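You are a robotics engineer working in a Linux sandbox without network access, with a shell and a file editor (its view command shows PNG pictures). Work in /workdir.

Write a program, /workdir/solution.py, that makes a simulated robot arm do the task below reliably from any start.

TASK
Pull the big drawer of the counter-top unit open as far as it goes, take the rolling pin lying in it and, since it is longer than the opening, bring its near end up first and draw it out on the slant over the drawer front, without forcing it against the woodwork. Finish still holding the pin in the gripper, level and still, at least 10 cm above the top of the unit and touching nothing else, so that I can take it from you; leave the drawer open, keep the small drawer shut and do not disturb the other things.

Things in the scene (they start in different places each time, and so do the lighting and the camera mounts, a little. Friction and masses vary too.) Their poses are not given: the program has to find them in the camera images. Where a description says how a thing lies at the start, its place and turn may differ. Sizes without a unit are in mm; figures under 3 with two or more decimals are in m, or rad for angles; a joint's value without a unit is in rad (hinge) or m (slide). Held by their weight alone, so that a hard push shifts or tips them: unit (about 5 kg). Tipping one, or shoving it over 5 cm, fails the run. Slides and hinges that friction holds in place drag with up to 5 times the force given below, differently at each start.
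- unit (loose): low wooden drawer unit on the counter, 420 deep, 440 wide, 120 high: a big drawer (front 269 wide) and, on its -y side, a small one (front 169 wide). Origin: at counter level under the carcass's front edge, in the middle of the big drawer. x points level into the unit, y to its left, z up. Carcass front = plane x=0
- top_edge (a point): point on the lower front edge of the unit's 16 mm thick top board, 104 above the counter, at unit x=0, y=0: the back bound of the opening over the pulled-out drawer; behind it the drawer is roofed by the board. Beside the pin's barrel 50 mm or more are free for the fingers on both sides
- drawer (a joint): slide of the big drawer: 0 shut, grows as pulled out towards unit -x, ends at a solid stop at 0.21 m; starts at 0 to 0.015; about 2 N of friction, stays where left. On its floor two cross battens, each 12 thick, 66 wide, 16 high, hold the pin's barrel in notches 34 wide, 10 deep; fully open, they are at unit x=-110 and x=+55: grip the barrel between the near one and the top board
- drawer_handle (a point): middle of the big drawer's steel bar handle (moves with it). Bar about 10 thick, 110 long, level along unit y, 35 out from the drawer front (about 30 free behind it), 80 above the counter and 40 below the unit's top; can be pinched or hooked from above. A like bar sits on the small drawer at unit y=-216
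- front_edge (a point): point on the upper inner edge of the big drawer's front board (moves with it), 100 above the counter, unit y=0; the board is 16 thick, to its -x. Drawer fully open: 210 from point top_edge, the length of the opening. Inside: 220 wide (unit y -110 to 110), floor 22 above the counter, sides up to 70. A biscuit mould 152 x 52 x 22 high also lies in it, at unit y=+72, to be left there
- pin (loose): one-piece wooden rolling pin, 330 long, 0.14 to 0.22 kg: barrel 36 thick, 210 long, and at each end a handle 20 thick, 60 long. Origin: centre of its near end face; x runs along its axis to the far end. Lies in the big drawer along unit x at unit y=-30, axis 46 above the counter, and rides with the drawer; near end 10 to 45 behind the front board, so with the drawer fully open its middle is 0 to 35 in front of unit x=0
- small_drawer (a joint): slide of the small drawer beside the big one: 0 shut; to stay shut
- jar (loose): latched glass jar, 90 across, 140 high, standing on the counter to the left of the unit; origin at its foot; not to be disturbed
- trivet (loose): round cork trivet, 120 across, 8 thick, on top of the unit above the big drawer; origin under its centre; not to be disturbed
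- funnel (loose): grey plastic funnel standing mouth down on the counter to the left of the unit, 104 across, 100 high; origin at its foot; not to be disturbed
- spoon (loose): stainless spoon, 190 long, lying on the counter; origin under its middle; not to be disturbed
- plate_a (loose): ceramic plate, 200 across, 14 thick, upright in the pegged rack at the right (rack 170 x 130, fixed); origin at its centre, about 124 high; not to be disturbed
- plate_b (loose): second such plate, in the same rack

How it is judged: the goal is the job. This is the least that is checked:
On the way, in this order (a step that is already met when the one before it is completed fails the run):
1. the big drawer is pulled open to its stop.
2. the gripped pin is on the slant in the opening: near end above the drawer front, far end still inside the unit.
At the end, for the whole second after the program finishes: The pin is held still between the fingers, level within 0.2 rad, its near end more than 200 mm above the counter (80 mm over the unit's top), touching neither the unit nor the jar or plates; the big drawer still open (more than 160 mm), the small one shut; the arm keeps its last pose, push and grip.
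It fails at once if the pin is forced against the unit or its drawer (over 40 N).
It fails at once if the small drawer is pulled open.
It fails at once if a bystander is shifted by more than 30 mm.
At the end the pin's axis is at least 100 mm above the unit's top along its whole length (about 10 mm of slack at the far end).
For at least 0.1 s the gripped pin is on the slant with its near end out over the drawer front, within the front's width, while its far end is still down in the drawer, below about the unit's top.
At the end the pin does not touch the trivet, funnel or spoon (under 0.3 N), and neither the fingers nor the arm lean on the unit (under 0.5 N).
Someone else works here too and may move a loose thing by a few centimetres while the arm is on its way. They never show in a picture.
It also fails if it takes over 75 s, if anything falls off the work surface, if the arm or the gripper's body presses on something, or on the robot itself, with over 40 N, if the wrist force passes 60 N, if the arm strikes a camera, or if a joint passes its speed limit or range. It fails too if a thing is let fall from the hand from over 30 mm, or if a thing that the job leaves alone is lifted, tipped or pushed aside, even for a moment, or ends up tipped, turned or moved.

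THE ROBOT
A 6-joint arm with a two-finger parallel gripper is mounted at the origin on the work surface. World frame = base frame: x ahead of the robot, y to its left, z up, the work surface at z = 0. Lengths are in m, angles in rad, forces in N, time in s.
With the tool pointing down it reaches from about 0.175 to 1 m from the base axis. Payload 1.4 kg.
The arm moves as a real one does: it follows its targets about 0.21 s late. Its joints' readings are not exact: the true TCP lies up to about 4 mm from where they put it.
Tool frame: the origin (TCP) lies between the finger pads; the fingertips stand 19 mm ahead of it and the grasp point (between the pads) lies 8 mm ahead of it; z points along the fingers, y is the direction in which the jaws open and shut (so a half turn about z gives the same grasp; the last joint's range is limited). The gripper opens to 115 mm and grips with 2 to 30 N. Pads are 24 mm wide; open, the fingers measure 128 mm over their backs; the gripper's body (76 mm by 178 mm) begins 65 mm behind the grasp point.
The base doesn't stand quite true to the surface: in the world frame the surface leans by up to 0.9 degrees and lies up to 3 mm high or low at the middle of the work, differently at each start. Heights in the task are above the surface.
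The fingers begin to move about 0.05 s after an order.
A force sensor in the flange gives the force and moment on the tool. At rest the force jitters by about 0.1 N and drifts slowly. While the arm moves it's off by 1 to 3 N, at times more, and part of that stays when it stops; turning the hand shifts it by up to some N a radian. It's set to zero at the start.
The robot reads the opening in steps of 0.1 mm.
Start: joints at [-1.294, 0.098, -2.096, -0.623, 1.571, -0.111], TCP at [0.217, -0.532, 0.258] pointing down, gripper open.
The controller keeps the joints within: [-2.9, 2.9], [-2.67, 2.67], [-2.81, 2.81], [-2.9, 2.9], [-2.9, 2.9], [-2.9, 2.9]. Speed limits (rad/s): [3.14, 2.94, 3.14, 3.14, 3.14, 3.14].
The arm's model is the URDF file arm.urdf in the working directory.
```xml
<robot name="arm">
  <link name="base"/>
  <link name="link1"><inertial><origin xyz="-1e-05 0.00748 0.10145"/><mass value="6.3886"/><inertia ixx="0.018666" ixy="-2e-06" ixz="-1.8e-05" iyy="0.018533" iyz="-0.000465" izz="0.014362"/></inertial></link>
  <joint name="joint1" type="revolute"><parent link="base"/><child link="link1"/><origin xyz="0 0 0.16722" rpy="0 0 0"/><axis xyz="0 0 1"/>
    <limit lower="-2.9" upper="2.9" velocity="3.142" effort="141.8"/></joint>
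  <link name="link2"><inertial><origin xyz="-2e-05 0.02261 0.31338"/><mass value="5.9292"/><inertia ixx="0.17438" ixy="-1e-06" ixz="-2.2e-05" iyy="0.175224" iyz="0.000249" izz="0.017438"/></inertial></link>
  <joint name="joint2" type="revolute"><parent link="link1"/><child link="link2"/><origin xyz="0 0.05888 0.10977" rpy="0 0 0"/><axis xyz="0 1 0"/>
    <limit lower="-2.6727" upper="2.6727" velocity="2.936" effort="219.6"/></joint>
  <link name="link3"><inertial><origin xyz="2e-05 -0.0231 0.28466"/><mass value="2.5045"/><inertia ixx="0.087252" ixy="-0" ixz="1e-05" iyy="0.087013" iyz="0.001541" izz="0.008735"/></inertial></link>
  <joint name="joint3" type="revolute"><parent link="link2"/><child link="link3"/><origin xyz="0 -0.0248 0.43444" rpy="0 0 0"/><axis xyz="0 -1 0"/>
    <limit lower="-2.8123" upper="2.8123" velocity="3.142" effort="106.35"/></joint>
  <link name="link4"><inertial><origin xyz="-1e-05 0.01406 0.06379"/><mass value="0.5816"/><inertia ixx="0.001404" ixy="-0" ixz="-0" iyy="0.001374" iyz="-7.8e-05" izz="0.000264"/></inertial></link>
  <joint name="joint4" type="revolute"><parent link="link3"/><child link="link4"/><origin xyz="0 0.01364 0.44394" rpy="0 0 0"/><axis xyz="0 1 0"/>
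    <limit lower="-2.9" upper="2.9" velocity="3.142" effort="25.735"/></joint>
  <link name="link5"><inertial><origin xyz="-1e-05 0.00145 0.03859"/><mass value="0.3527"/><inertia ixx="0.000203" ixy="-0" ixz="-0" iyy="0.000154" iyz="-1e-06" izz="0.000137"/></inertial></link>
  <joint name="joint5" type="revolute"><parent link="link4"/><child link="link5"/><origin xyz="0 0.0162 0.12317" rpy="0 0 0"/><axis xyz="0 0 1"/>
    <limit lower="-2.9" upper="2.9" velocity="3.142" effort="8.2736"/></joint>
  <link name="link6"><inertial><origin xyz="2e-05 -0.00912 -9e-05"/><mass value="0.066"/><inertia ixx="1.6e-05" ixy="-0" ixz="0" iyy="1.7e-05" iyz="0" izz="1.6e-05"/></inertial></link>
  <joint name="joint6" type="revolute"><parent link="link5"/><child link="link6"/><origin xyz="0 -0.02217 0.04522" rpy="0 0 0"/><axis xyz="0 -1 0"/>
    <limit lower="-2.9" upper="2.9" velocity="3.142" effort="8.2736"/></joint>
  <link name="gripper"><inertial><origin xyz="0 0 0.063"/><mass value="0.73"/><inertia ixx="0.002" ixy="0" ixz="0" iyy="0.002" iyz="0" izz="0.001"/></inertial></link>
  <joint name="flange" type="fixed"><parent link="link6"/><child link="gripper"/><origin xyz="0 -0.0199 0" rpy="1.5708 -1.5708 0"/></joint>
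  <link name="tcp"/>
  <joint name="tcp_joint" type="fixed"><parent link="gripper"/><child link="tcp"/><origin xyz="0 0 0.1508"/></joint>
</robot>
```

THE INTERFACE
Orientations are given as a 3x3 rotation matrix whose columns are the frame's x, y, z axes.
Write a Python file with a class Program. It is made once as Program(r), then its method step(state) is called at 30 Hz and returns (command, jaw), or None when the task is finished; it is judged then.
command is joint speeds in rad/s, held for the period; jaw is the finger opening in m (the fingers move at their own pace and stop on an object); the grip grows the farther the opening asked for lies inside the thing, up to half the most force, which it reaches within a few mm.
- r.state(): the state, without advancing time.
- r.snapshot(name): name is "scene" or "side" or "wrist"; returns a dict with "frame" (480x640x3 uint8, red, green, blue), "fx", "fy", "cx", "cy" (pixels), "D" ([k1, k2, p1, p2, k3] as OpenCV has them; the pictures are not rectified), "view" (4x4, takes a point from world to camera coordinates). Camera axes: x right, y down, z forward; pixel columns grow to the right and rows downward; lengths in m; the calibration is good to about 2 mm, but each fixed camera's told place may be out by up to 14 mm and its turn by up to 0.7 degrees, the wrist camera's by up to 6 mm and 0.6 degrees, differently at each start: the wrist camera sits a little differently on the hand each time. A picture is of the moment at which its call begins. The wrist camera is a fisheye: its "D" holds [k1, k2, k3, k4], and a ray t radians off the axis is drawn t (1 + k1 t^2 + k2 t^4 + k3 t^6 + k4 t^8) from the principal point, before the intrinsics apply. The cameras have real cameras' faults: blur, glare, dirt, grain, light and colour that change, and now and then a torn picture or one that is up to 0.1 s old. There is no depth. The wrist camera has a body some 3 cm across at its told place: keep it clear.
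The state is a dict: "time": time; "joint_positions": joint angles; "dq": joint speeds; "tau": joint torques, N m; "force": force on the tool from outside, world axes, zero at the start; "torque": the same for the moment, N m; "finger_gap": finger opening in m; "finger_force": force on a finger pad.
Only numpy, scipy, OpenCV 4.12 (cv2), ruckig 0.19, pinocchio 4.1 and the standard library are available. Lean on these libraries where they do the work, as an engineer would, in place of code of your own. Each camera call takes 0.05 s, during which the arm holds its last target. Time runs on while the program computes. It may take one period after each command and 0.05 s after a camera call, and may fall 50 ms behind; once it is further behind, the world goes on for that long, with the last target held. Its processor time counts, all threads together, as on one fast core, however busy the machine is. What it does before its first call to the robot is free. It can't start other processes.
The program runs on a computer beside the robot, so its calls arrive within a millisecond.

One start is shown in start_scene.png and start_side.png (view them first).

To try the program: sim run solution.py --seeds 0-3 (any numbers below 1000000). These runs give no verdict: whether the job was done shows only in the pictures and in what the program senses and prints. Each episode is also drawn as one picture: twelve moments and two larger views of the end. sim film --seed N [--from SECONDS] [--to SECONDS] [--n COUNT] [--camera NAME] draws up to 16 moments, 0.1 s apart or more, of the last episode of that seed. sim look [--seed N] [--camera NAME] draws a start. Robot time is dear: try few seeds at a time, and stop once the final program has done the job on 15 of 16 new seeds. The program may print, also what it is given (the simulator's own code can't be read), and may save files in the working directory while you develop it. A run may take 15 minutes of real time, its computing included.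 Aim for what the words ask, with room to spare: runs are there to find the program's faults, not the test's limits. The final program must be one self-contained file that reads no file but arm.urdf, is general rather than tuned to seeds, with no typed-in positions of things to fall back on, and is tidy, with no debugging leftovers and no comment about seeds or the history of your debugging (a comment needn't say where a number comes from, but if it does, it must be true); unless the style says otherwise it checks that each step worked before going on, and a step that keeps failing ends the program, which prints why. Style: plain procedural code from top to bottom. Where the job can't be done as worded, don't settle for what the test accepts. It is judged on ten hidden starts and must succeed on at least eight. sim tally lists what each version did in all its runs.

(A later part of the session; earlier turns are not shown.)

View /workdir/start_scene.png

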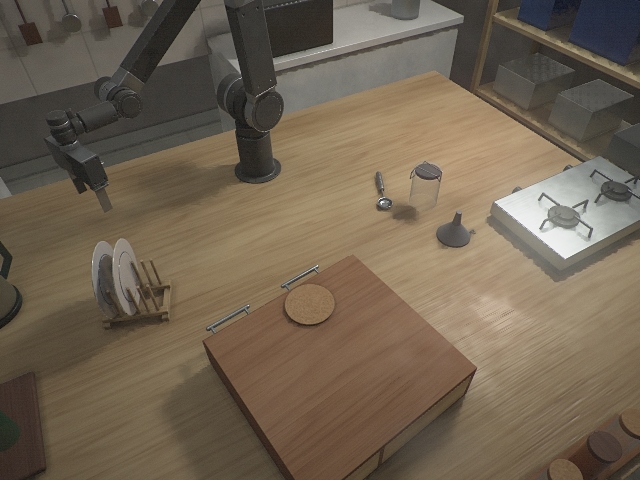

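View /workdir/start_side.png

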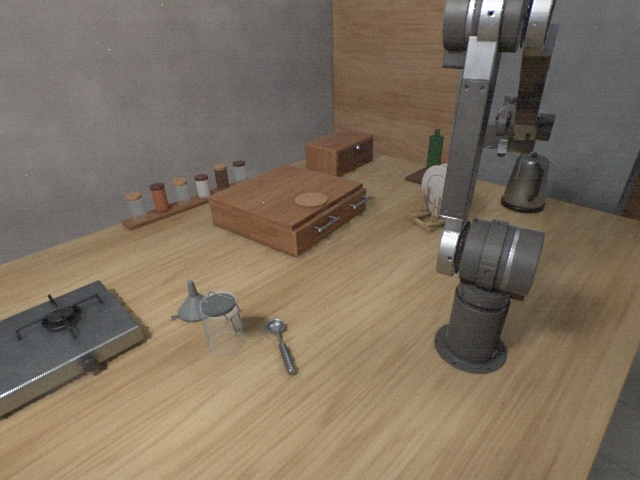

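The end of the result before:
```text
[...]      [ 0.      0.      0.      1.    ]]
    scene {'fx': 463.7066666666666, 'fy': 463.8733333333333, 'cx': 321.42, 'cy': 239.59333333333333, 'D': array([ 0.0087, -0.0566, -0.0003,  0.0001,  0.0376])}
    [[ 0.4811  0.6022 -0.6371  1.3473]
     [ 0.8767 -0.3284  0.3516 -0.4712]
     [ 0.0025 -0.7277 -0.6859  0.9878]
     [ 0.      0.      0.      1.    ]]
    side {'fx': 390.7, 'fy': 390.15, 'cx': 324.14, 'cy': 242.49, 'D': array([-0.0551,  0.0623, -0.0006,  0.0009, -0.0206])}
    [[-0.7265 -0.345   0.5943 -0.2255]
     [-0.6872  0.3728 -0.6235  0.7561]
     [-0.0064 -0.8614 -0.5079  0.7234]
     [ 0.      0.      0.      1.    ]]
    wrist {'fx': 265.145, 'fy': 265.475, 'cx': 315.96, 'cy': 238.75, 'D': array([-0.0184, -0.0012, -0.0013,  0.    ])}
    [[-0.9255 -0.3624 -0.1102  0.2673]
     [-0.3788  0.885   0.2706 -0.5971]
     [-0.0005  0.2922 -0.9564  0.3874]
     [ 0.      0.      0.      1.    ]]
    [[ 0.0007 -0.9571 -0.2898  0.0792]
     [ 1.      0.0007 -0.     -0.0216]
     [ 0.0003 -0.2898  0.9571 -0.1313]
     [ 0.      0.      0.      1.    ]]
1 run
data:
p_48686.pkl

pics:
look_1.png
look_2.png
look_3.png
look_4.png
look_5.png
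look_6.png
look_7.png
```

```bash
cd /workdir; cat > t1.py <<'E'
import cv2,numpy as np
o=[]
for i in range(1,7):
    I=cv2.GaussianBlur(cv2.imread(f'pics/look_{i}.png').astype(np.float32),(0,0),1.5)
    L=np.log(I+8)
    a=L[...,2]-L[...,1]-0.5*(L[...,1]-L[...,0])
    o.append(np.clip(a*800+60,0,255).astype(np.uint8))
cv2.imwrite('m.png',np.vstack([np.hstack(o[0:2]),np.hstack(o[2:4]),np.hstack(o[4:6])]))
E
python3 t1.py
```

View /workdir/m.png

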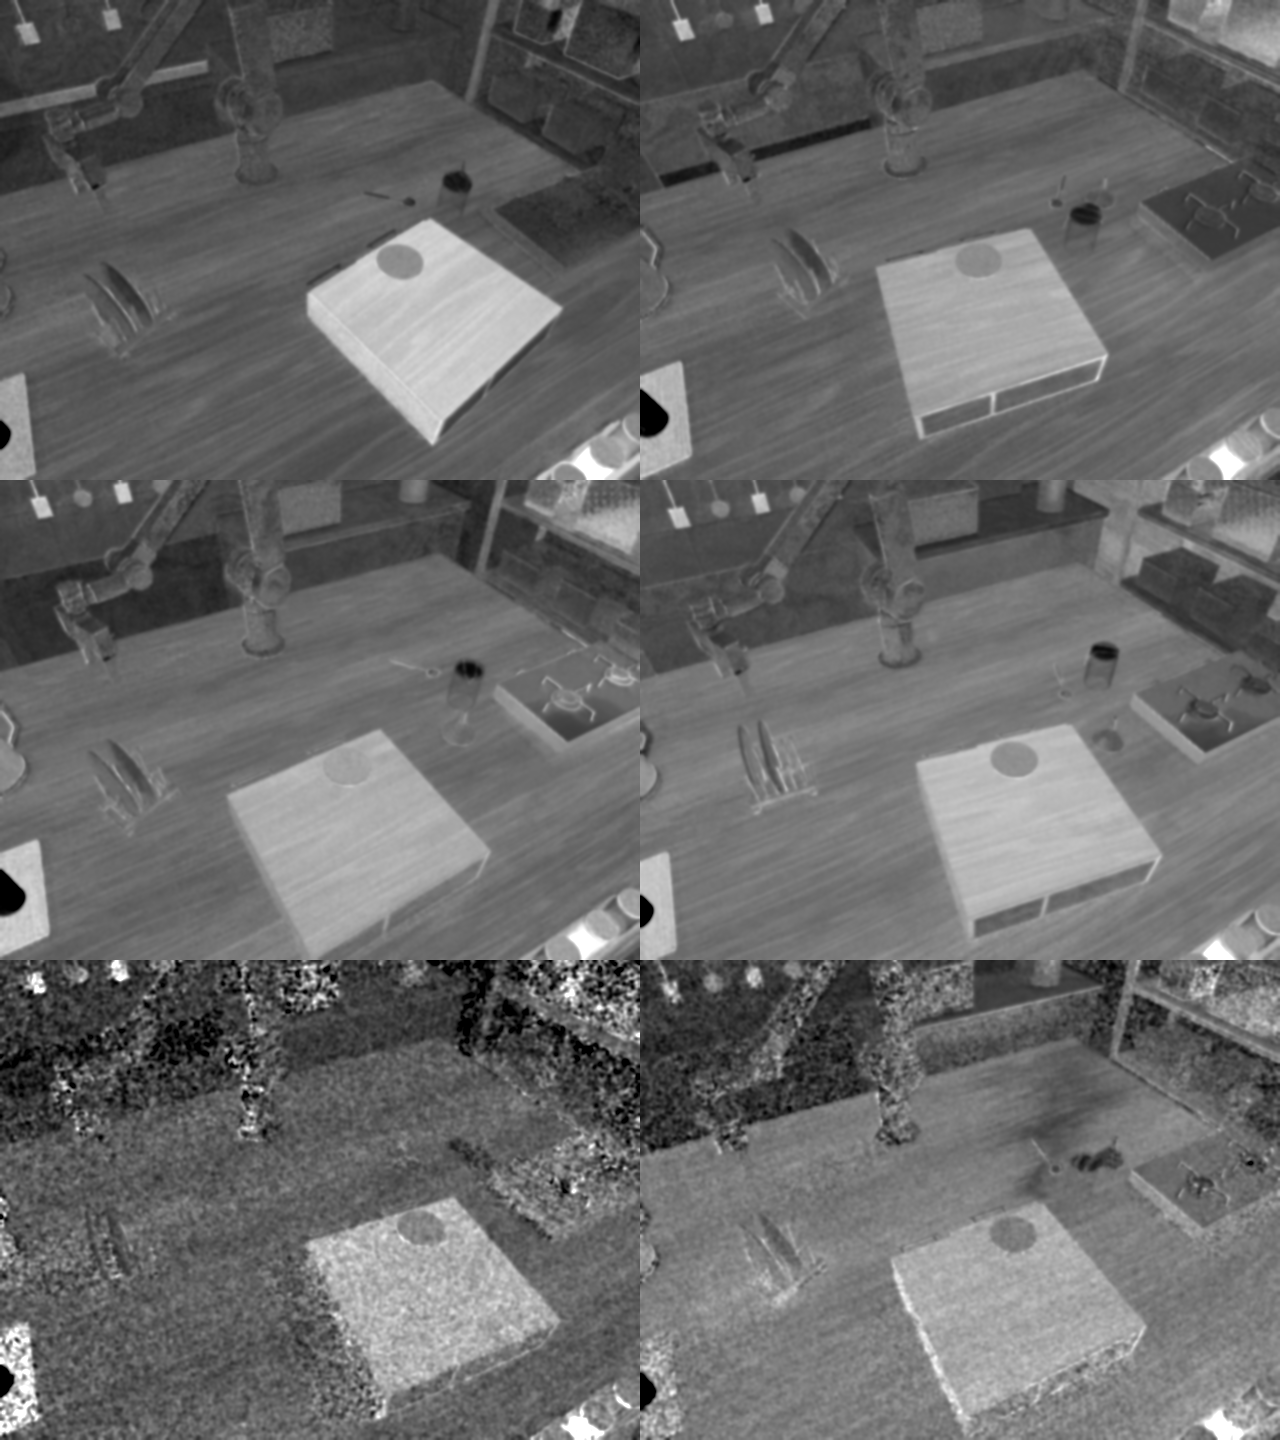

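```bash
cd /workdir; cat > base.py <<'E'
import cv2
import numpy as np
import pinocchio
from scipy.spatial.transform import Rotation
cv2.setNumThreads(1)
DT=1/30
MODEL=pinocchio.buildModelFromUrdf('arm.urdf'); DATA=MODEL.createData(); TCP=MODEL.getFrameId('tcp')
def pose(p=(0,0,0),rv=(0,0,0)):
    T=np.eye(4);T[:3,:3]=pinocchio.exp3(np.array(rv,float));T[:3,3]=p;return T
def fk(q):
    pinocchio.framesForwardKinematics(MODEL,DATA,np.asarray(q));return DATA.oMf[TCP].homogeneous.copy()
def ik(T,q):
    q=q.copy()
    for _ in range(100):
        F=fk(q);e=np.r_[T[:3,3]-F[:3,3],pinocchio.log3(T[:3,:3]@F[:3,:3].T)]
        if np.abs(e).max()<1e-6:return q
        J=pinocchio.computeFrameJacobian(MODEL,DATA,q,TCP,pinocchio.LOCAL_WORLD_ALIGNED)
        dq=np.linalg.solve(J.T@J+1e-6*np.eye(6),J.T@e);q+=dq*min(1,0.3/np.abs(dq).max())
    raise RuntimeError('ik')
def hand(U,p,turn=0,lean=0):
    return U@pose(p,(0,-lean,0))@pose(rv=(0,0,turn))@pose(rv=(np.pi,0,0))@pose((0,0,-0.008))
def redness(f):
    L=np.log(f.astype(np.float32)+8);return L[...,0]-1.5*L[...,1]+0.5*L[...,2]
def K(s): return np.array([[s['fx'],0,s['cx']],[0,s['fy'],s['cy']],[0,0,1]])
def coarse(s):
    c=0.005
    X,Y=np.meshgrid(np.arange(0,1.5,c),np.arange(-0.8,0.8,c))
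    P=np.stack([X,Y,0*X+.12],-1).reshape(-1,3)@s['view'][:3,:3].T+s['view'][:3,3]
    uv=cv2.projectPoints(P,np.zeros(3),np.zeros(3),K(s),s['D'])[0].reshape(*X.shape,2).astype(np.float32)
    R=cv2.remap(redness(cv2.GaussianBlur(s['frame'].astype(np.float32),(0,0),1.5)),uv,None,cv2.INTER_LINEAR,borderValue=np.nan)
    R=np.nan_to_num(np.clip(R-np.nanmedian(R),0,0.1))
    g=np.arange(-72,73)*c;u,v=np.meshgrid(g,g);best=(-1,)
    for yaw in np.radians(np.arange(-45,45,1.5)):
        a=u*np.cos(yaw)+v*np.sin(yaw);b=-u*np.sin(yaw)+v*np.cos(yaw)
        d=np.maximum(abs(a)-.21,abs(b)-.22)
        i=(d<0)&(d>-.04);o=(d>=0)&(d<.04)
        S=cv2.filter2D(R,-1,(i/i.sum()-o/o.sum()).astype(np.float32),borderType=cv2.BORDER_CONSTANT)
        k=np.unravel_index(S.argmax(),S.shape)
        best=max(best,(S[k],X[k],Y[k],yaw))
    print('coarse',np.round(best,3))
    return pose((best[1],best[2],0),(0,0,best[3]))@pose((-.21,.082,0))
class Base:
    def __init__(s,r):
        s.r=r;s.st=r.state();s.q=s.st['joint_positions'].copy();s.jaw=.115;s.g=s.job()
    def step(s,st):
        s.st=st
        q=next(s.g,None)
        if q is None:return None
        v=(q-s.q)/DT;s.q=q;return v,s.jaw
    def wait(s,t):
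        for _ in range(round(t/DT)):yield s.q
    def movej(s,T,t):
        q0=s.q;q1=ik(T,q0)
        for u in np.linspace(0,1,int(t/DT)+1)[1:]:yield q0+(q1-q0)*u**3*(10-15*u+6*u*u)
    def movel(s,T,t):
        A=fk(s.q);w=pinocchio.log3(A[:3,:3].T@T[:3,:3])
        for u in np.linspace(0,1,int(t/DT)+1)[1:]:
            u=u**3*(10-15*u+6*u*u);B=A@pose(rv=w*u);B[:3,3]+=(T[:3,3]-A[:3,3])*u
            yield ik(B,s.q)
    def snap(s,n):
        q=s.r.state()['joint_positions'];a=s.r.snapshot(n);a['q']=q;a['tcp']=fk(q);a['name']=n;a['gap']=s.st['finger_gap'];return a
E
cat base.py > c1.py; cat >> c1.py <<'E'
import pickle
np.set_printoptions(precision=4,suppress=True,linewidth=160)
class Program(Base):
    def job(s):
        S=[s.snap('scene'),s.snap('side')]
        U=coarse(S[0]);print(U[:3,3],s.r.state()['time'])
        yield from s.movel(pose((0,0,.12))@fk(s.q),1)
        for p,turn,t in [((-.12,0,.28),0,2.5),((-.06,0,.2),np.pi/2,2),((-.06,0,.2),0,2),((-.06,0,.2),-np.pi/2,2),((-.06,0,.16),-np.pi/2,1)]:
            yield from s.movej(hand(U,p,turn),t)
            yield from s.wait(.6)
            S.append(s.snap('wrist'));print(s.st['joint_positions']-s.q,s.st['force'],(np.linalg.inv(S[-1]['tcp'])@np.linalg.inv(S[-1]['view']))[:3,3])
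        pickle.dump((U,S),open('data/a_%d_%d.pkl'%(U[0,3]*1000,U[1,3]*1000),'wb'))
E
sim run c1.py --seeds 4-6; ls data
```

```text
seed 4: ran (15.44 s, 0.29 s of it while the program computed)
  peaks (forces smoothed over 0.04 s; joint_speed as a share of its limit): {'wrist_N': 0.58, 'joint_speed': 0.46}
  printed:
    coarse [ 0.059  0.82   0.    -0.157]
    [0.6254 0.1138 0.    ] 0.3917
    [-0.0005 -0.0007  0.0015 -0.0004  0.     -0.    ] [ 5.3623 -2.4124 -0.0948] [ 0.0792 -0.0216 -0.1313]
    [ 0.     -0.0009  0.0014 -0.0004  0.      0.0001] [10.2675  3.4396  0.2933] [ 0.0792 -0.0216 -0.1313]
    [ 0.     -0.0007  0.0015 -0.0005  0.     -0.0001] [ 4.844  -2.1869  0.6448] [ 0.0792 -0.0216 -0.1313]
    [-0.     -0.0007  0.0014 -0.0005  0.     -0.0001] [-0.5624  3.3769  0.2858] [ 0.0792 -0.0216 -0.1313]
    [-0.     -0.001   0.0015 -0.0004 -0.      0.    ] [0.0747 3.1479 0.5265] [ 0.0792 -0.0216 -0.1314]
seed 5: ran (15.43 s, 0.28 s of it while the program computed)
  peaks (forces smoothed over 0.04 s; joint_speed as a share of its limit): {'wrist_N': 0.63, 'joint_speed': 0.46}
  printed:
    coarse [ 0.068  0.88   0.06  -0.079]
    [0.6771 0.1582 0.    ] 0.3833
    [-0.0006 -0.0001  0.0015 -0.0004  0.     -0.    ] [-2.4331 -4.0074  0.291 ] [ 0.0792 -0.0216 -0.1313]
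    [ 0.     -0.0001  0.0014 -0.0005  0.      0.0001] [ 0.5981 -8.6715 -0.0056] [ 0.0792 -0.0216 -0.1313]
    [-0.     -0.      0.0015 -0.0005  0.     -0.0001] [-2.635  -3.7445  0.5691] [ 0.0792 -0.0216 -0.1313]
    [-0.     -0.      0.0015 -0.0005  0.     -0.0001] [1.7861 0.0925 0.0422] [ 0.0792 -0.0216 -0.1313]
    [-0.     -0.0003  0.0015 -0.0004  0.      0.    ] [ 2.2444 -0.2891  0.2201] [ 0.0792 -0.0216 -0.1313]
seed 6: ran (15.42 s, 0.28 s of it while the program computed)
  peaks (forces smoothed over 0.04 s; joint_speed as a share of its limit): {'wrist_N': 0.57, 'joint_speed': 0.45}
  printed:
    coarse [ 0.036  0.85  -0.07  -0.052]
    [0.6446 0.0229 0.    ] 0.375
    [-0.0004 -0.0007  0.0015 -0.0005  0.     -0.    ] [-6.4307 -1.7961 -0.1207] [ 0.0792 -0.0216 -0.1313]
    [ 0.     -0.0009  0.0014 -0.0005  0.      0.0001] [-7.439  -9.8784  0.2758] [ 0.0792 -0.0216 -0.1313]
    [ 0.     -0.0007  0.0015 -0.0005  0.     -0.0001] [-6.5643 -1.3981  0.2907] [ 0.0792 -0.0216 -0.1313]
    [ 0.     -0.0007  0.0015 -0.0005 -0.     -0.0001] [ 1.3006 -1.6144  0.4136] [ 0.0792 -0.0216 -0.1313]
    [ 0.     -0.001   0.0015 -0.0004  0.      0.    ] [ 1.6121 -2.3295  0.4282] [ 0.0792 -0.0216 -0.1313]
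seed 4 drawn, picture: /workdir/pics/film_4_4.png
seed 5 drawn, picture: /workdir/pics/film_4_5.png
seed 6 drawn, picture: /workdir/pics/film_4_6.png
3 run
a_625_113.pkl
a_644_22.pkl
a_677_158.pkl
p_48686.pkl
```

```bash
cd /workdir; cat > t2.py <<'E'
import cv2,numpy as np,pickle,glob
rows=[]
for f in sorted(glob.glob('data/a_*')):
    U,S=pickle.load(open(f,'rb'))
    rows.append(np.hstack([S[i]['frame'][...,::-1] for i in (2,3,5)]))
cv2.imwrite('m.png',np.vstack(rows))
E
python3 t2.py
```

View /workdir/m.png

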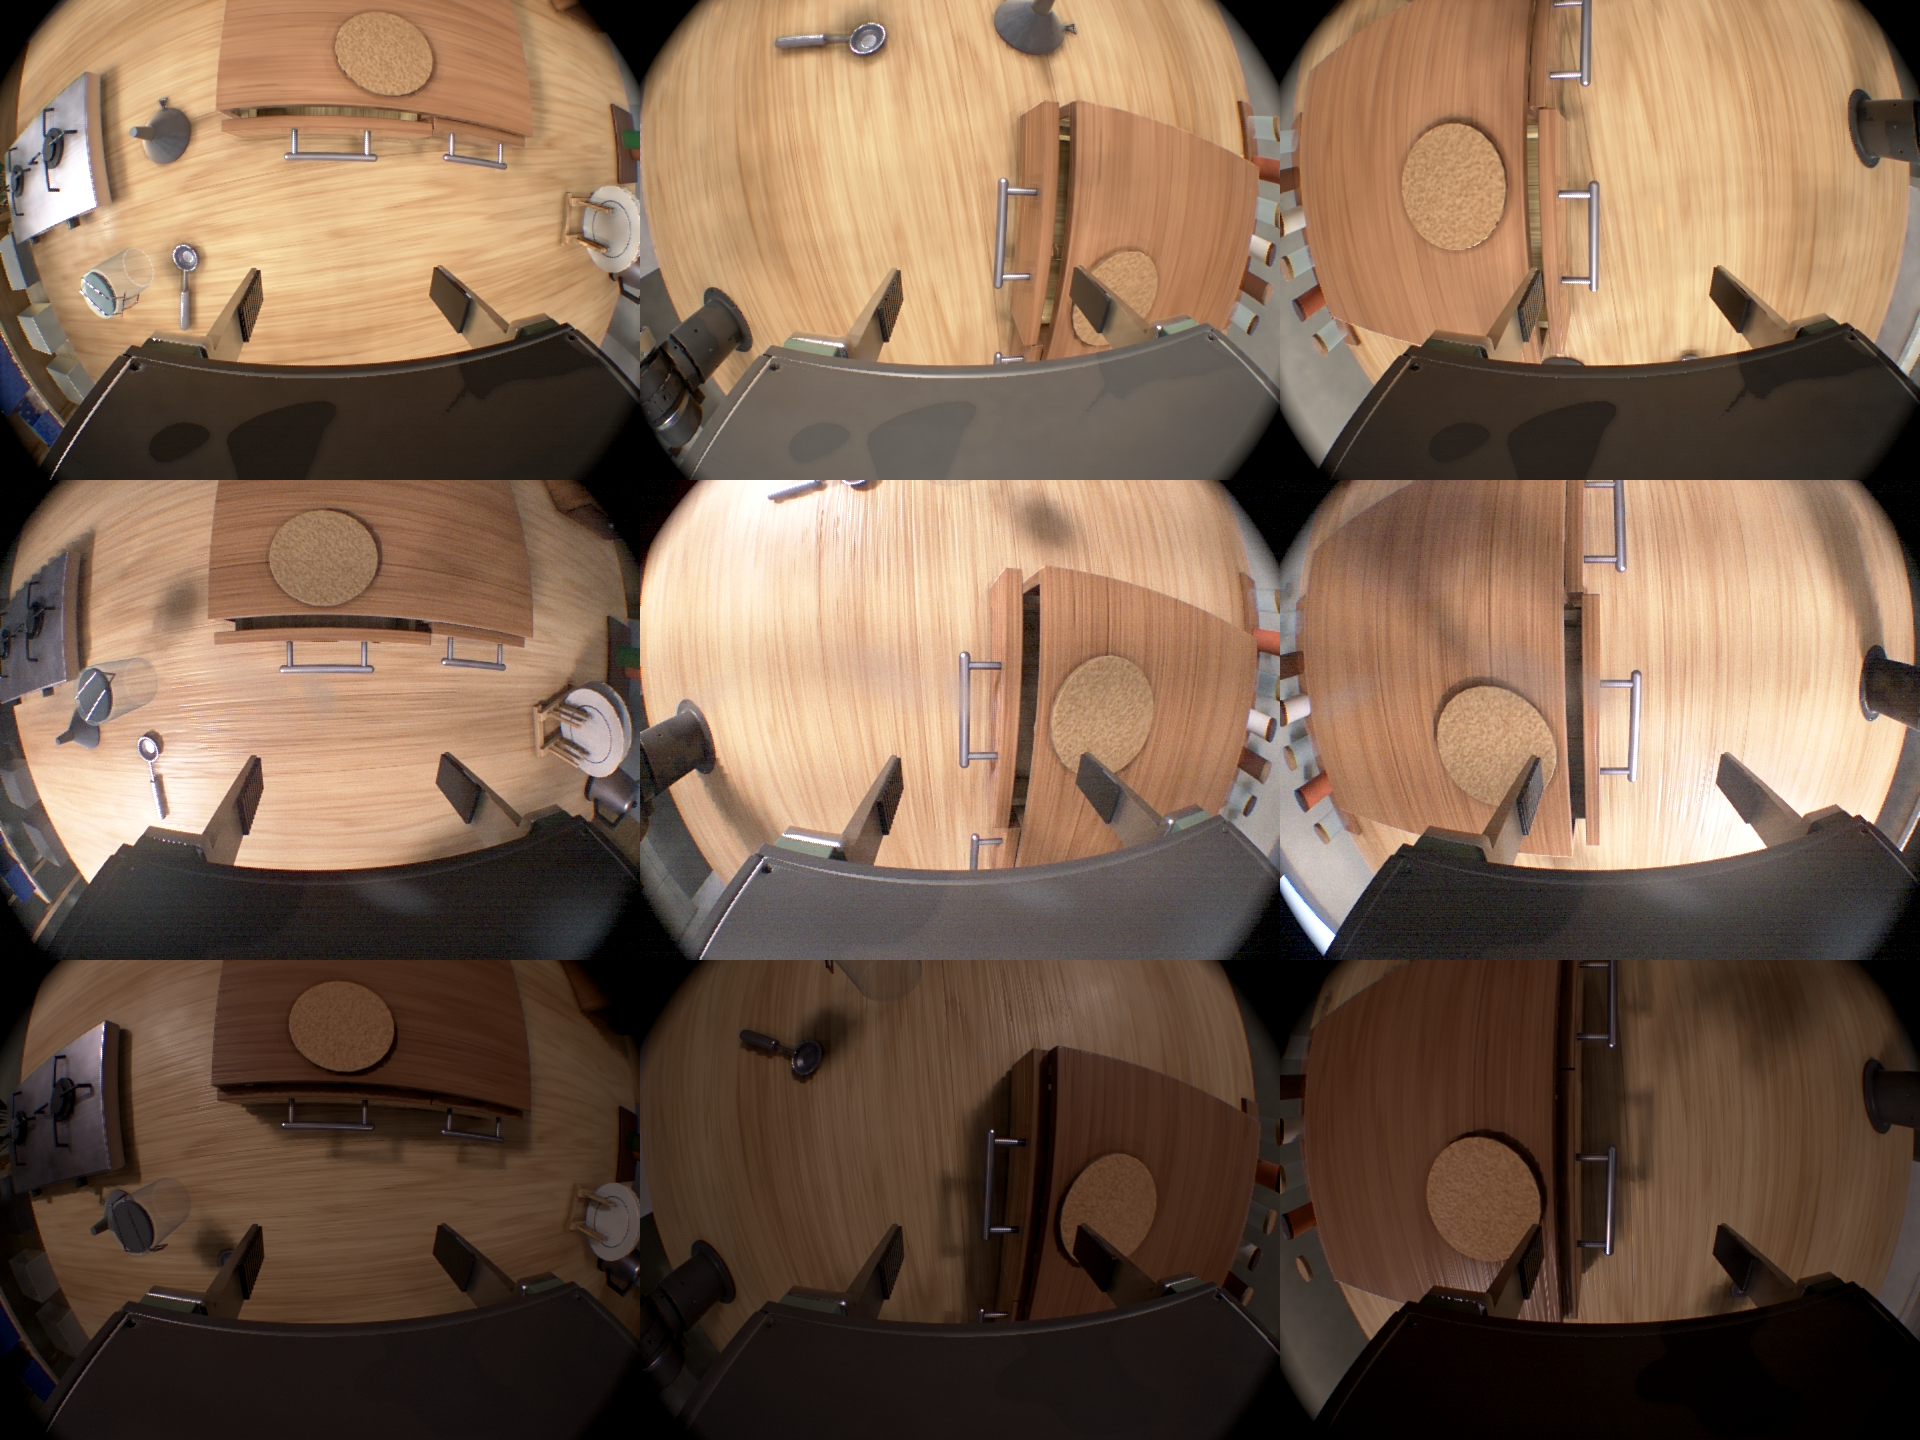

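```bash
cd /workdir; cat > t3.py <<'E'
from base import *
import pickle,glob
rows=[]
for f in sorted(glob.glob('data/a_*'))[::2]:
    U,S=pickle.load(open(f,'rb'));r=[]
    for i,z in ((2,.12),(2,.10),(4,.08)):
        s=S[i]
        Y,X=np.meshgrid(np.arange(.2,-.36,-.001),np.arange(.15,-.15,-.001))
        V=s['view']@U
        P=np.stack([X,Y,0*X+z],-1).reshape(-1,3)@V[:3,:3].T+V[:3,3]
        uv=cv2.fisheye.projectPoints(P[None],np.zeros(3),np.zeros(3),K(s),s['D'])[0].reshape(*X.shape,2).astype(np.float32)
        r.append(cv2.remap(s['frame'],uv,None,cv2.INTER_CUBIC)[...,::-1])
    rows.append(np.vstack(r))
cv2.imwrite('m.png',np.hstack(rows))
E
python3 t3.py
```

View /workdir/m.png

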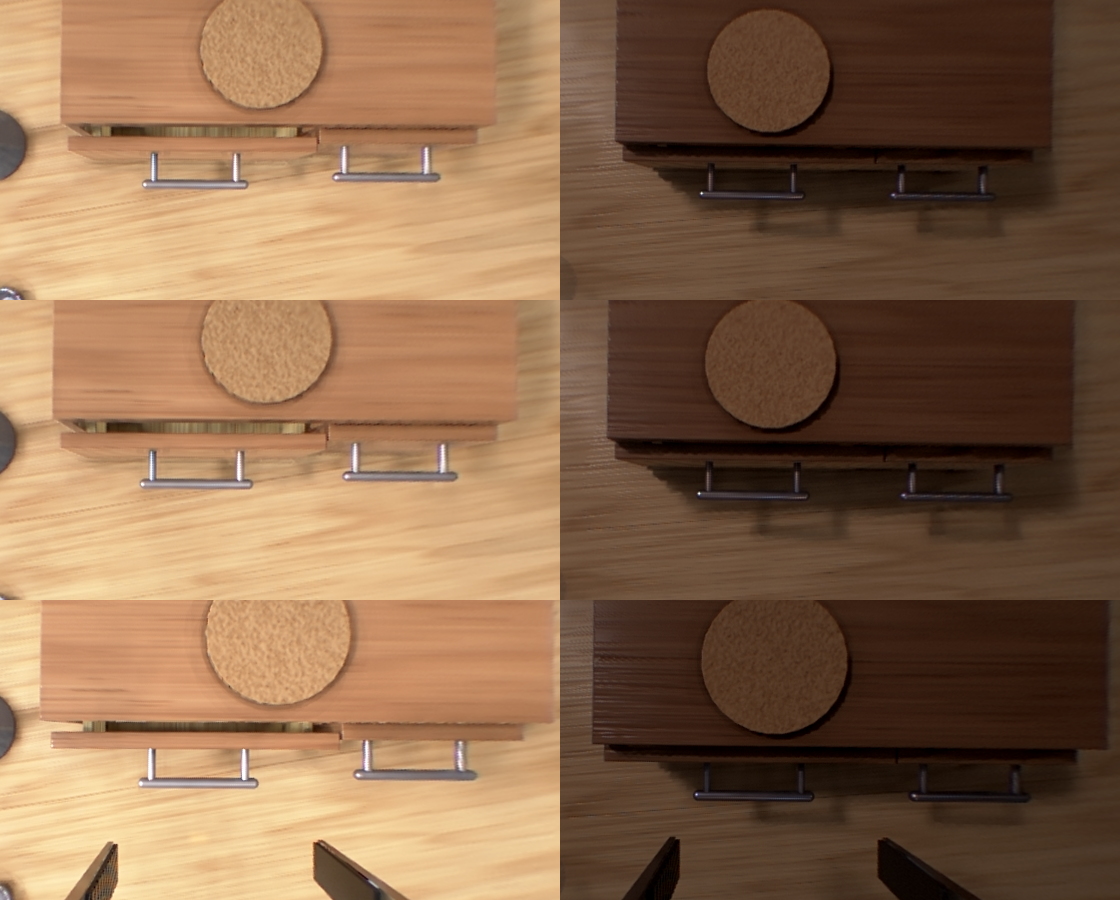

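```bash
cd /workdir; cat > vis.py <<'E'
from scipy.optimize import least_squares
POS, TURN, DRAWER, PIN_X, PIN_Y = slice(0, 3), slice(3, 6), 6, 7, 8
YAW = 5
CAM_POS, CAM_TURN = slice(9, 12), slice(12, 15)
LEFT, RIGHT, DEPTH, TOP = 0.138, -0.302, 0.42, 0.12
FRONT_LEFT, FRONT_RIGHT = 0.138, -0.131
def edge_model(is_open):
    rows=[];names=[]
    def add(name,a,b,radius=0.0,rides=0):
        a,b=np.array(a,float),np.array(b,float)
        n=max(1,round(np.linalg.norm(b-a)/0.025))
        for i in range(n):
            for side in ((-1,1) if radius else (0,)):
                rows.append([*(a+(b-a)*(i+.5)/n),*((b-a)/n),radius*side,rides]);names.append(name+(str(side) if side else ''))
    add('tf',(0,RIGHT,TOP),(0,LEFT,TOP))
    add('tb',(DEPTH,RIGHT,TOP),(DEPTH,LEFT,TOP))
    add('tl',(0,LEFT,TOP),(DEPTH,LEFT,TOP))
    add('tr',(0,RIGHT,TOP),(DEPTH,RIGHT,TOP))
    add('tlow',(0,-.11,.104),(0,.11,.104))
    add('fi',(0,FRONT_RIGHT,.1),(0,FRONT_LEFT,.1),rides=1)
    add('fo',(-.016,FRONT_RIGHT,.1),(-.016,FRONT_LEFT,.1),rides=1)
    add('fl',(-.014,FRONT_LEFT,.1),(-.002,FRONT_LEFT,.1),rides=1)
    add('fr',(-.014,FRONT_RIGHT,.1),(-.002,FRONT_RIGHT,.1),rides=1)
    for y,rides in ((0,1),(-.216,0)):
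        add('bar%d_'%rides,(-.051,y-.04,.08),(-.051,y+.04,.08),.005,rides)
        for post in (-.045,.045):
            add('post%d%+d_'%(rides,np.sign(post)),(-.043,y+post,.08),(-.022,y+post,.08),.004,rides)
    if is_open:
        for y in (-.11,.11):
            add('side%+d'%np.sign(y),(.01,y,.07),(.2,y,.07),rides=1)
        add('ph',(.005,0,.046),(.055,0,.046),.01,2)
        add('pb',(.065,0,.046),(.2,0,.046),.018,2)
        add('pe',(0,-.005,.0555),(0,.005,.0555),0,2)
        add('ps',(.06,-.008,.0635),(.06,.008,.0635),0,2)
    return np.array(rows),np.array(names)
def unit_pose(x): return pose(x[POS],x[TURN])
def unit_to_camera(x,shot): return pose(x[CAM_POS],x[CAM_TURN])@shot['view']@unit_pose(x)
def apply(T,P): return P@T[:3,:3].T+T[:3,3]
def project(shot,P):
    f=cv2.fisheye.projectPoints if len(shot['D'])==4 else cv2.projectPoints
    return f(np.ascontiguousarray(P).reshape(1,-1,3),np.zeros(3),np.zeros(3),K(shot),shot['D'])[0].reshape(*P.shape[:-1],2)
def place(E,x,eye):
    P=E[:,:3].copy()
    P[E[:,7]>=1,0]-=x[DRAWER]
    P[E[:,7]==2,:2]+=x[[PIN_X,PIN_Y]]
    n=np.cross(E[:,3:6],P-eye)
    return P+n/np.linalg.norm(n,axis=1,keepdims=True)*E[:,6:7]
def pixels(E,x,shot):
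    V=unit_to_camera(x,shot)
    return project(shot,apply(V,place(E,x,np.linalg.inv(V)[:3,3])))
def behind(eye,P,lo,hi):
    ray=P-eye+1e-12
    a,b=(np.array(lo)-eye)/ray,(np.array(hi)-eye)/ray
    enter,leave=np.minimum(a,b).max(1),np.maximum(a,b).min(1)
    return (enter<leave)&(enter<0.99)&(leave>0)
def visible(E,x,shot):
    V=unit_to_camera(x,shot);eye=np.linalg.inv(V)[:3,3];P=place(E,x,eye)
    C=apply(V,P);uv=project(shot,C)
    ok=(C[:,2]>0.45*np.linalg.norm(C,axis=1))&(uv>6).all(1)&(uv<(634,474)).all(1)
    ok&=~behind(eye,P,(0,RIGHT,.104),(DEPTH,LEFT,TOP))
    ok&=~behind(eye,P,(-x[DRAWER]-.016,FRONT_RIGHT,0),(-x[DRAWER],FRONT_LEFT,.1))
    T=np.linalg.inv(shot['tcp'])@unit_pose(x);eye,P=apply(T,eye),apply(T,P)
    ok&=~behind(eye,P,(-.3,-.1,-.1),(.044,.1,-.05))
    for y in (-shot['gap']/2-.004,shot['gap']/2+.004):
        ok&=~behind(eye,P,(-.019,y-.012,-.06),(.019,y+.012,.024))
    return E[ok]
STEP=0.5
def features(frame):
    L=np.log(cv2.GaussianBlur(frame.astype(np.float32),(0,0),0.8)+8)
    r,g,b=L.transpose(2,0,1)
    return np.dstack([(r+g+b)/3,3*(r-g),1.5*(g-b)])
def profiles(E,x,shot,reach):
    uv=pixels(E,x,shot)
    tip=E.copy();tip[:,:3]+=E[:,3:6]*0.01
    along=(pixels(tip,x,shot)-uv)*100
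    normal=along[:,::-1]*(1,-1)/np.linalg.norm(along,axis=1,keepdims=True)
    off=np.arange(-reach,reach+STEP/2,STEP)
    grid=uv[:,None,None]+along[:,None,None]*np.linspace(-.45,.45,12)[:,None,None]+normal[:,None,None]*off[:,None]
    S=cv2.remap(shot['features'],grid.reshape(-1,len(off),2).astype(np.float32),None,cv2.INTER_LINEAR,borderMode=cv2.BORDER_REPLICATE)
    S=S.reshape(len(E),12,len(off),3).mean(1)
    return uv,normal,off,np.linalg.norm(gaussian_filter1d(S,1.2,axis=1,order=1),axis=2)/STEP
from scipy.ndimage import gaussian_filter1d, maximum_filter1d
def search(E,x,shot,ranges):
    E=visible(E,x,shot)
    uv,normal,off,S=profiles(E,x,shot,80)
    S=maximum_filter1d(S/(S+0.08),3,axis=1)
    shift=0
    for axis,(k,values) in enumerate(ranges.items()):
        y=x.copy();y[k]+=1e-4
        slope=((pixels(E,y,shot)-uv)*normal).sum(1)/1e-4
        shape=[1]*len(ranges)+[len(E)];shape[axis]=-1
        shift=shift+(np.outer(values-x[k],slope)/STEP).astype(np.float32).reshape(shape)
    idx=np.clip(shift+len(off)/2,0,len(off)-1).astype(np.int32)
    score=S[np.arange(len(E)),idx].mean(-1)
    x=x.copy()
    for (k,values),i in zip(ranges.items(),np.unravel_index(score.argmax(),score.shape)):x[k]=values[i]
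    return x
def around(v,reach,step): return v+np.arange(-reach,reach+step/2,step)
def align(E,x,shot,drawer):
    x=search(E,x,shot,{0:around(x[0],.046,.002),1:around(x[1],.046,.002),YAW:around(x[YAW],.05,.01)})
    return search(E,x,shot,{0:around(x[0],.024,.001),1:around(x[1],.006,.0015),2:around(x[2],.008,.004),YAW:around(x[YAW],.01,.005),DRAWER:drawer})
def match(E,x,shot,window):
    E=visible(E,x,shot)
    uv,normal,off,S=profiles(E,x,shot,3*window)
    peak=(S[:,1:-1]>=S[:,:-2])&(S[:,1:-1]>S[:,2:])
    i=(S[:,1:-1]*peak*np.exp(-.5*(off[1:-1]/window)**2)).argmax(1)+1
    n=np.arange(len(E));a,b,c=S[n,i-1],S[n,i],S[n,i+1]
    at=off[i]+STEP*np.clip(.5*(a-c)/(a-2*b+c-1e-9),-.5,.5)
    return E,uv+normal*at[:,None],normal,peak[n,i-1]*b*b/(b*b+.04**2)
def misses(x,shot,m): return ((pixels(m[0],x,shot)-m[1])*m[2]).sum(1)
def solve(x,prior,sigma,shots,matches):
    def res(y):
        r=[(y-prior)/sigma]
        for s,m in zip(shots,matches):
            e=misses(y,s,m)
            r.append(m[3]*np.sign(e)*np.sqrt(np.log1p((e/.8)**2)))
        return np.concatenate(r)
    return least_squares(res,x,x_scale=sigma,max_nfev=12,ftol=1e-3).x
def support(x,shot,m):
    return np.mean((np.abs(misses(x,shot,m))<1.2)&(m[3]>.25))
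SIGMA=np.array([.05,.05,.004,.01,.01,.1,.05,.02,.002,.003,.003,.003,.006,.006,.006])
def refine(E,x,prior,sigma,shot):
    for w in (3,1.5):
        x=solve(x,prior,sigma,[shot],[match(E,x,shot,w)])
    return x,match(E,x,shot,1.5)
def draw(E,x,shot,z=2):
    I=cv2.resize(shot['frame'][...,::-1],None,fx=z,fy=z,interpolation=cv2.INTER_CUBIC)
    I=np.clip(I*(150/np.percentile(I,80)),0,255).astype(np.uint8)
    m=match(E,x,shot,1.5);e=misses(x,shot,m)
    for p,n,ee,w in zip(pixels(m[0],x,shot),m[2],e,m[3]):
        t=n[::-1]*(1,-1)*3
        cv2.line(I,tuple((((p-t+.5)*z-.5)*16).astype(int)),tuple((((p+t+.5)*z-.5)*16).astype(int)),(0,255,0) if abs(ee)<1.2 and w>.25 else (255,0,0),1,cv2.LINE_AA,4)
    return I
def survey(E,U,shots):
    prior=np.zeros(15);prior[POS]=U[:3,3];prior[TURN]=pinocchio.log3(U[:3,:3]);prior[DRAWER]=.007;prior[PIN_X]=.028;prior[PIN_Y]=-.03
    ms=[]
    for s in shots:
        s['features']=features(s['frame'])
        x=align(E,prior,s,np.arange(0,.017,.002));x,m=refine(E,x,prior,SIGMA,s);ms.append(m);print('  ',x*1000,support(x,s,m))
    for _ in range(3):
        x=solve(x,prior,SIGMA,shots,ms);ms=[match(E,x,s,1.5) for s in shots]
    print('==',x*1000,np.round([100*support(x,s,m) for s,m in zip(shots,ms)]))
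    return x
E
cat base.py vis.py > bv.py; cat > t4.py <<'E'
from bv import *
import pickle,glob,time
np.set_printoptions(precision=1,suppress=True,linewidth=160)
E,N=edge_model(False);E=np.c_[E,np.arange(len(E))];o=[];R={}
for f in sorted(glob.glob('data/a_*')):
    U,S=pickle.load(open(f,'rb'));t=time.time()
    x=survey(E,U,S[2:]);print(time.time()-t)
    o.append(np.hstack([draw(E,x,S[i])[:640,200:1160] for i in (2,5)]))
    for s in S[2:]:
        m=match(E,x,s,2.5)
        for n,e,w in zip(N[m[0][:,8].astype(int)],misses(x,s,m),m[3]):
            if w>.25:R.setdefault(n,[]).append(e)
for n in sorted(R):print(n,len(R[n]),np.percentile(R[n],[20,50,80]))
cv2.imwrite('m.png',np.vstack(o))
E
python3 t4.py
```

View /workdir/m.png

```text
   [ 652.8  112.4   -2.3    0.3   -1.8 -161.8    9.    28.   -30.    -0.    -0.5    1.2    0.5   -0.3   -0.1] 0.8690476190476191
   [ 652.4  113.8   -2.6   -6.7    1.6 -164.9    8.6   28.   -30.     0.1   -0.4    1.4   -2.    -0.9   -0.3] 0.8913043478260869
   [ 652.4  112.1   -2.3   -1.     2.5 -161.1    8.8   28.   -30.    -0.    -0.5    1.2   -0.8    0.3    0.1] 0.8780487804878049
   [ 645.7   82.2    0.3    1.7   -5.3 -159.7    8.9   28.   -30.    -0.1   -0.1   -0.2   -0.6   -2.    -0.5] 0.7962962962962963
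   [ 646.7   83.    -1.    -2.3   -4.2 -163.8    9.3   28.   -30.    -0.1   -0.3    0.5    0.9   -1.5   -0.4] 0.7804878048780488
== [ 651.4  111.7   -1.8   -3.2    1.6 -163.9    8.9   28.   -30.     0.9   -1.6    0.6   -0.9   -2.8   -3. ] [86. 87. 90. 90. 86.]
0.562877893447876
   [635.9  31.7   2.8   5.6  -2.7 -47.7  13.7  28.  -30.   -0.    0.5  -1.5   1.   -1.9  -0.6] 0.9080459770114943
   [633.6  34.3   2.8  -3.2   0.9 -52.5   9.3  28.  -30.   -0.    0.4  -1.5  -1.5   0.1   0. ] 0.8958333333333334
   [636.9  31.6   3.6   4.2   8.3 -47.   14.7  28.  -30.   -0.    0.6  -1.9  -3.3  -1.3  -0.4] 0.9466666666666667
   [633.8  30.9   1.4   2.7  -5.9 -46.5  13.6  28.  -30.    0.    0.3  -0.8  -1.4  -2.   -0.7] 0.8431372549019608
   [633.3  31.5   0.5   4.7   0.4 -44.5  13.3  28.  -30.    0.    0.1  -0.3  -1.8   0.2   0. ] 0.8
== [636.1  33.3   3.9   5.7   5.9 -51.1  14.4  28.  -30.    2.3  -0.5  -2.4  -3.9  -2.2  -4. ] [84. 92. 93. 80. 89.]
0.5169374942779541
   [683.9 164.8  -0.6   8.3   0.8 -96.6   9.4  28.  -30.   -0.   -0.1   0.3  -0.4  -2.9  -0.8] 0.7325581395348837
   [681.3 171.2   0.8   0.4  -3.9 -95.7  -1.1  28.  -30.    0.    0.1  -0.4   0.1   1.5   0.5] 0.8958333333333334
   [684.1 164.5   0.1  11.3   0.3 -90.4   0.9  28.  -30.   -0.   -0.   -0.1  -0.2  -3.9  -1.1] 0.8253968253968254
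   [676.5 162.3   2.9   1.2  -5.4 -87.9   0.4  28.  -30.    0.    0.5  -1.5  -1.   -2.1  -0.6] 0.86
   [677.4 159.6  -1.5   2.7   4.6 -90.6   1.3  28.  -30.    0.   -0.2   0.8  -0.7   1.7   0.6] 0.8611111111111112
== [679.8 167.9   0.1  11.8  -0.6 -88.5   0.8  28.  -30.    2.6  -5.4  -1.7  -4.7  -2.6   0.9] [69. 80. 84. 74. 76.]
0.47469592094421387
bar0_-1 33 [-1.2  0.3  0.5]
bar0_1 33 [-0.3  0.   1.2]
bar1_-1 39 [-1.5 -0.   0.3]
bar1_1 39 [-0.3  1.   1.8]
fi 109 [-0.4 -0.   0.6]
fl 9 [-0.4 -0.1  0.1]
fo 120 [-0.5  0.   0.6]
fr 12 [-0.4  0.1  0.7]
post0+1_-1 12 [-1.8 -1.1  0.1]
post0+1_1 12 [0.9 1.4 1.9]
post0-1_-1 6 [-1.8  0.5  0.9]
post0-1_1 9 [2.8 3.2 3.8]
post1+1_-1 9 [-2.8 -2.  -1.6]
post1+1_1 9 [-0.9 -0.2  0.1]
post1-1_-1 12 [-0.3 -0.   0.3]
post1-1_1 13 [2.9 3.7 3.8]
tb 15 [-0.3  0.   1.8]
tf 180 [-1.3 -0.1  0.2]
tl 77 [-0.2  0.1  0.2]
tlow 79 [-0.1  0.1  0.5]
tr 37 [-0.3 -0.1  0. ]
```

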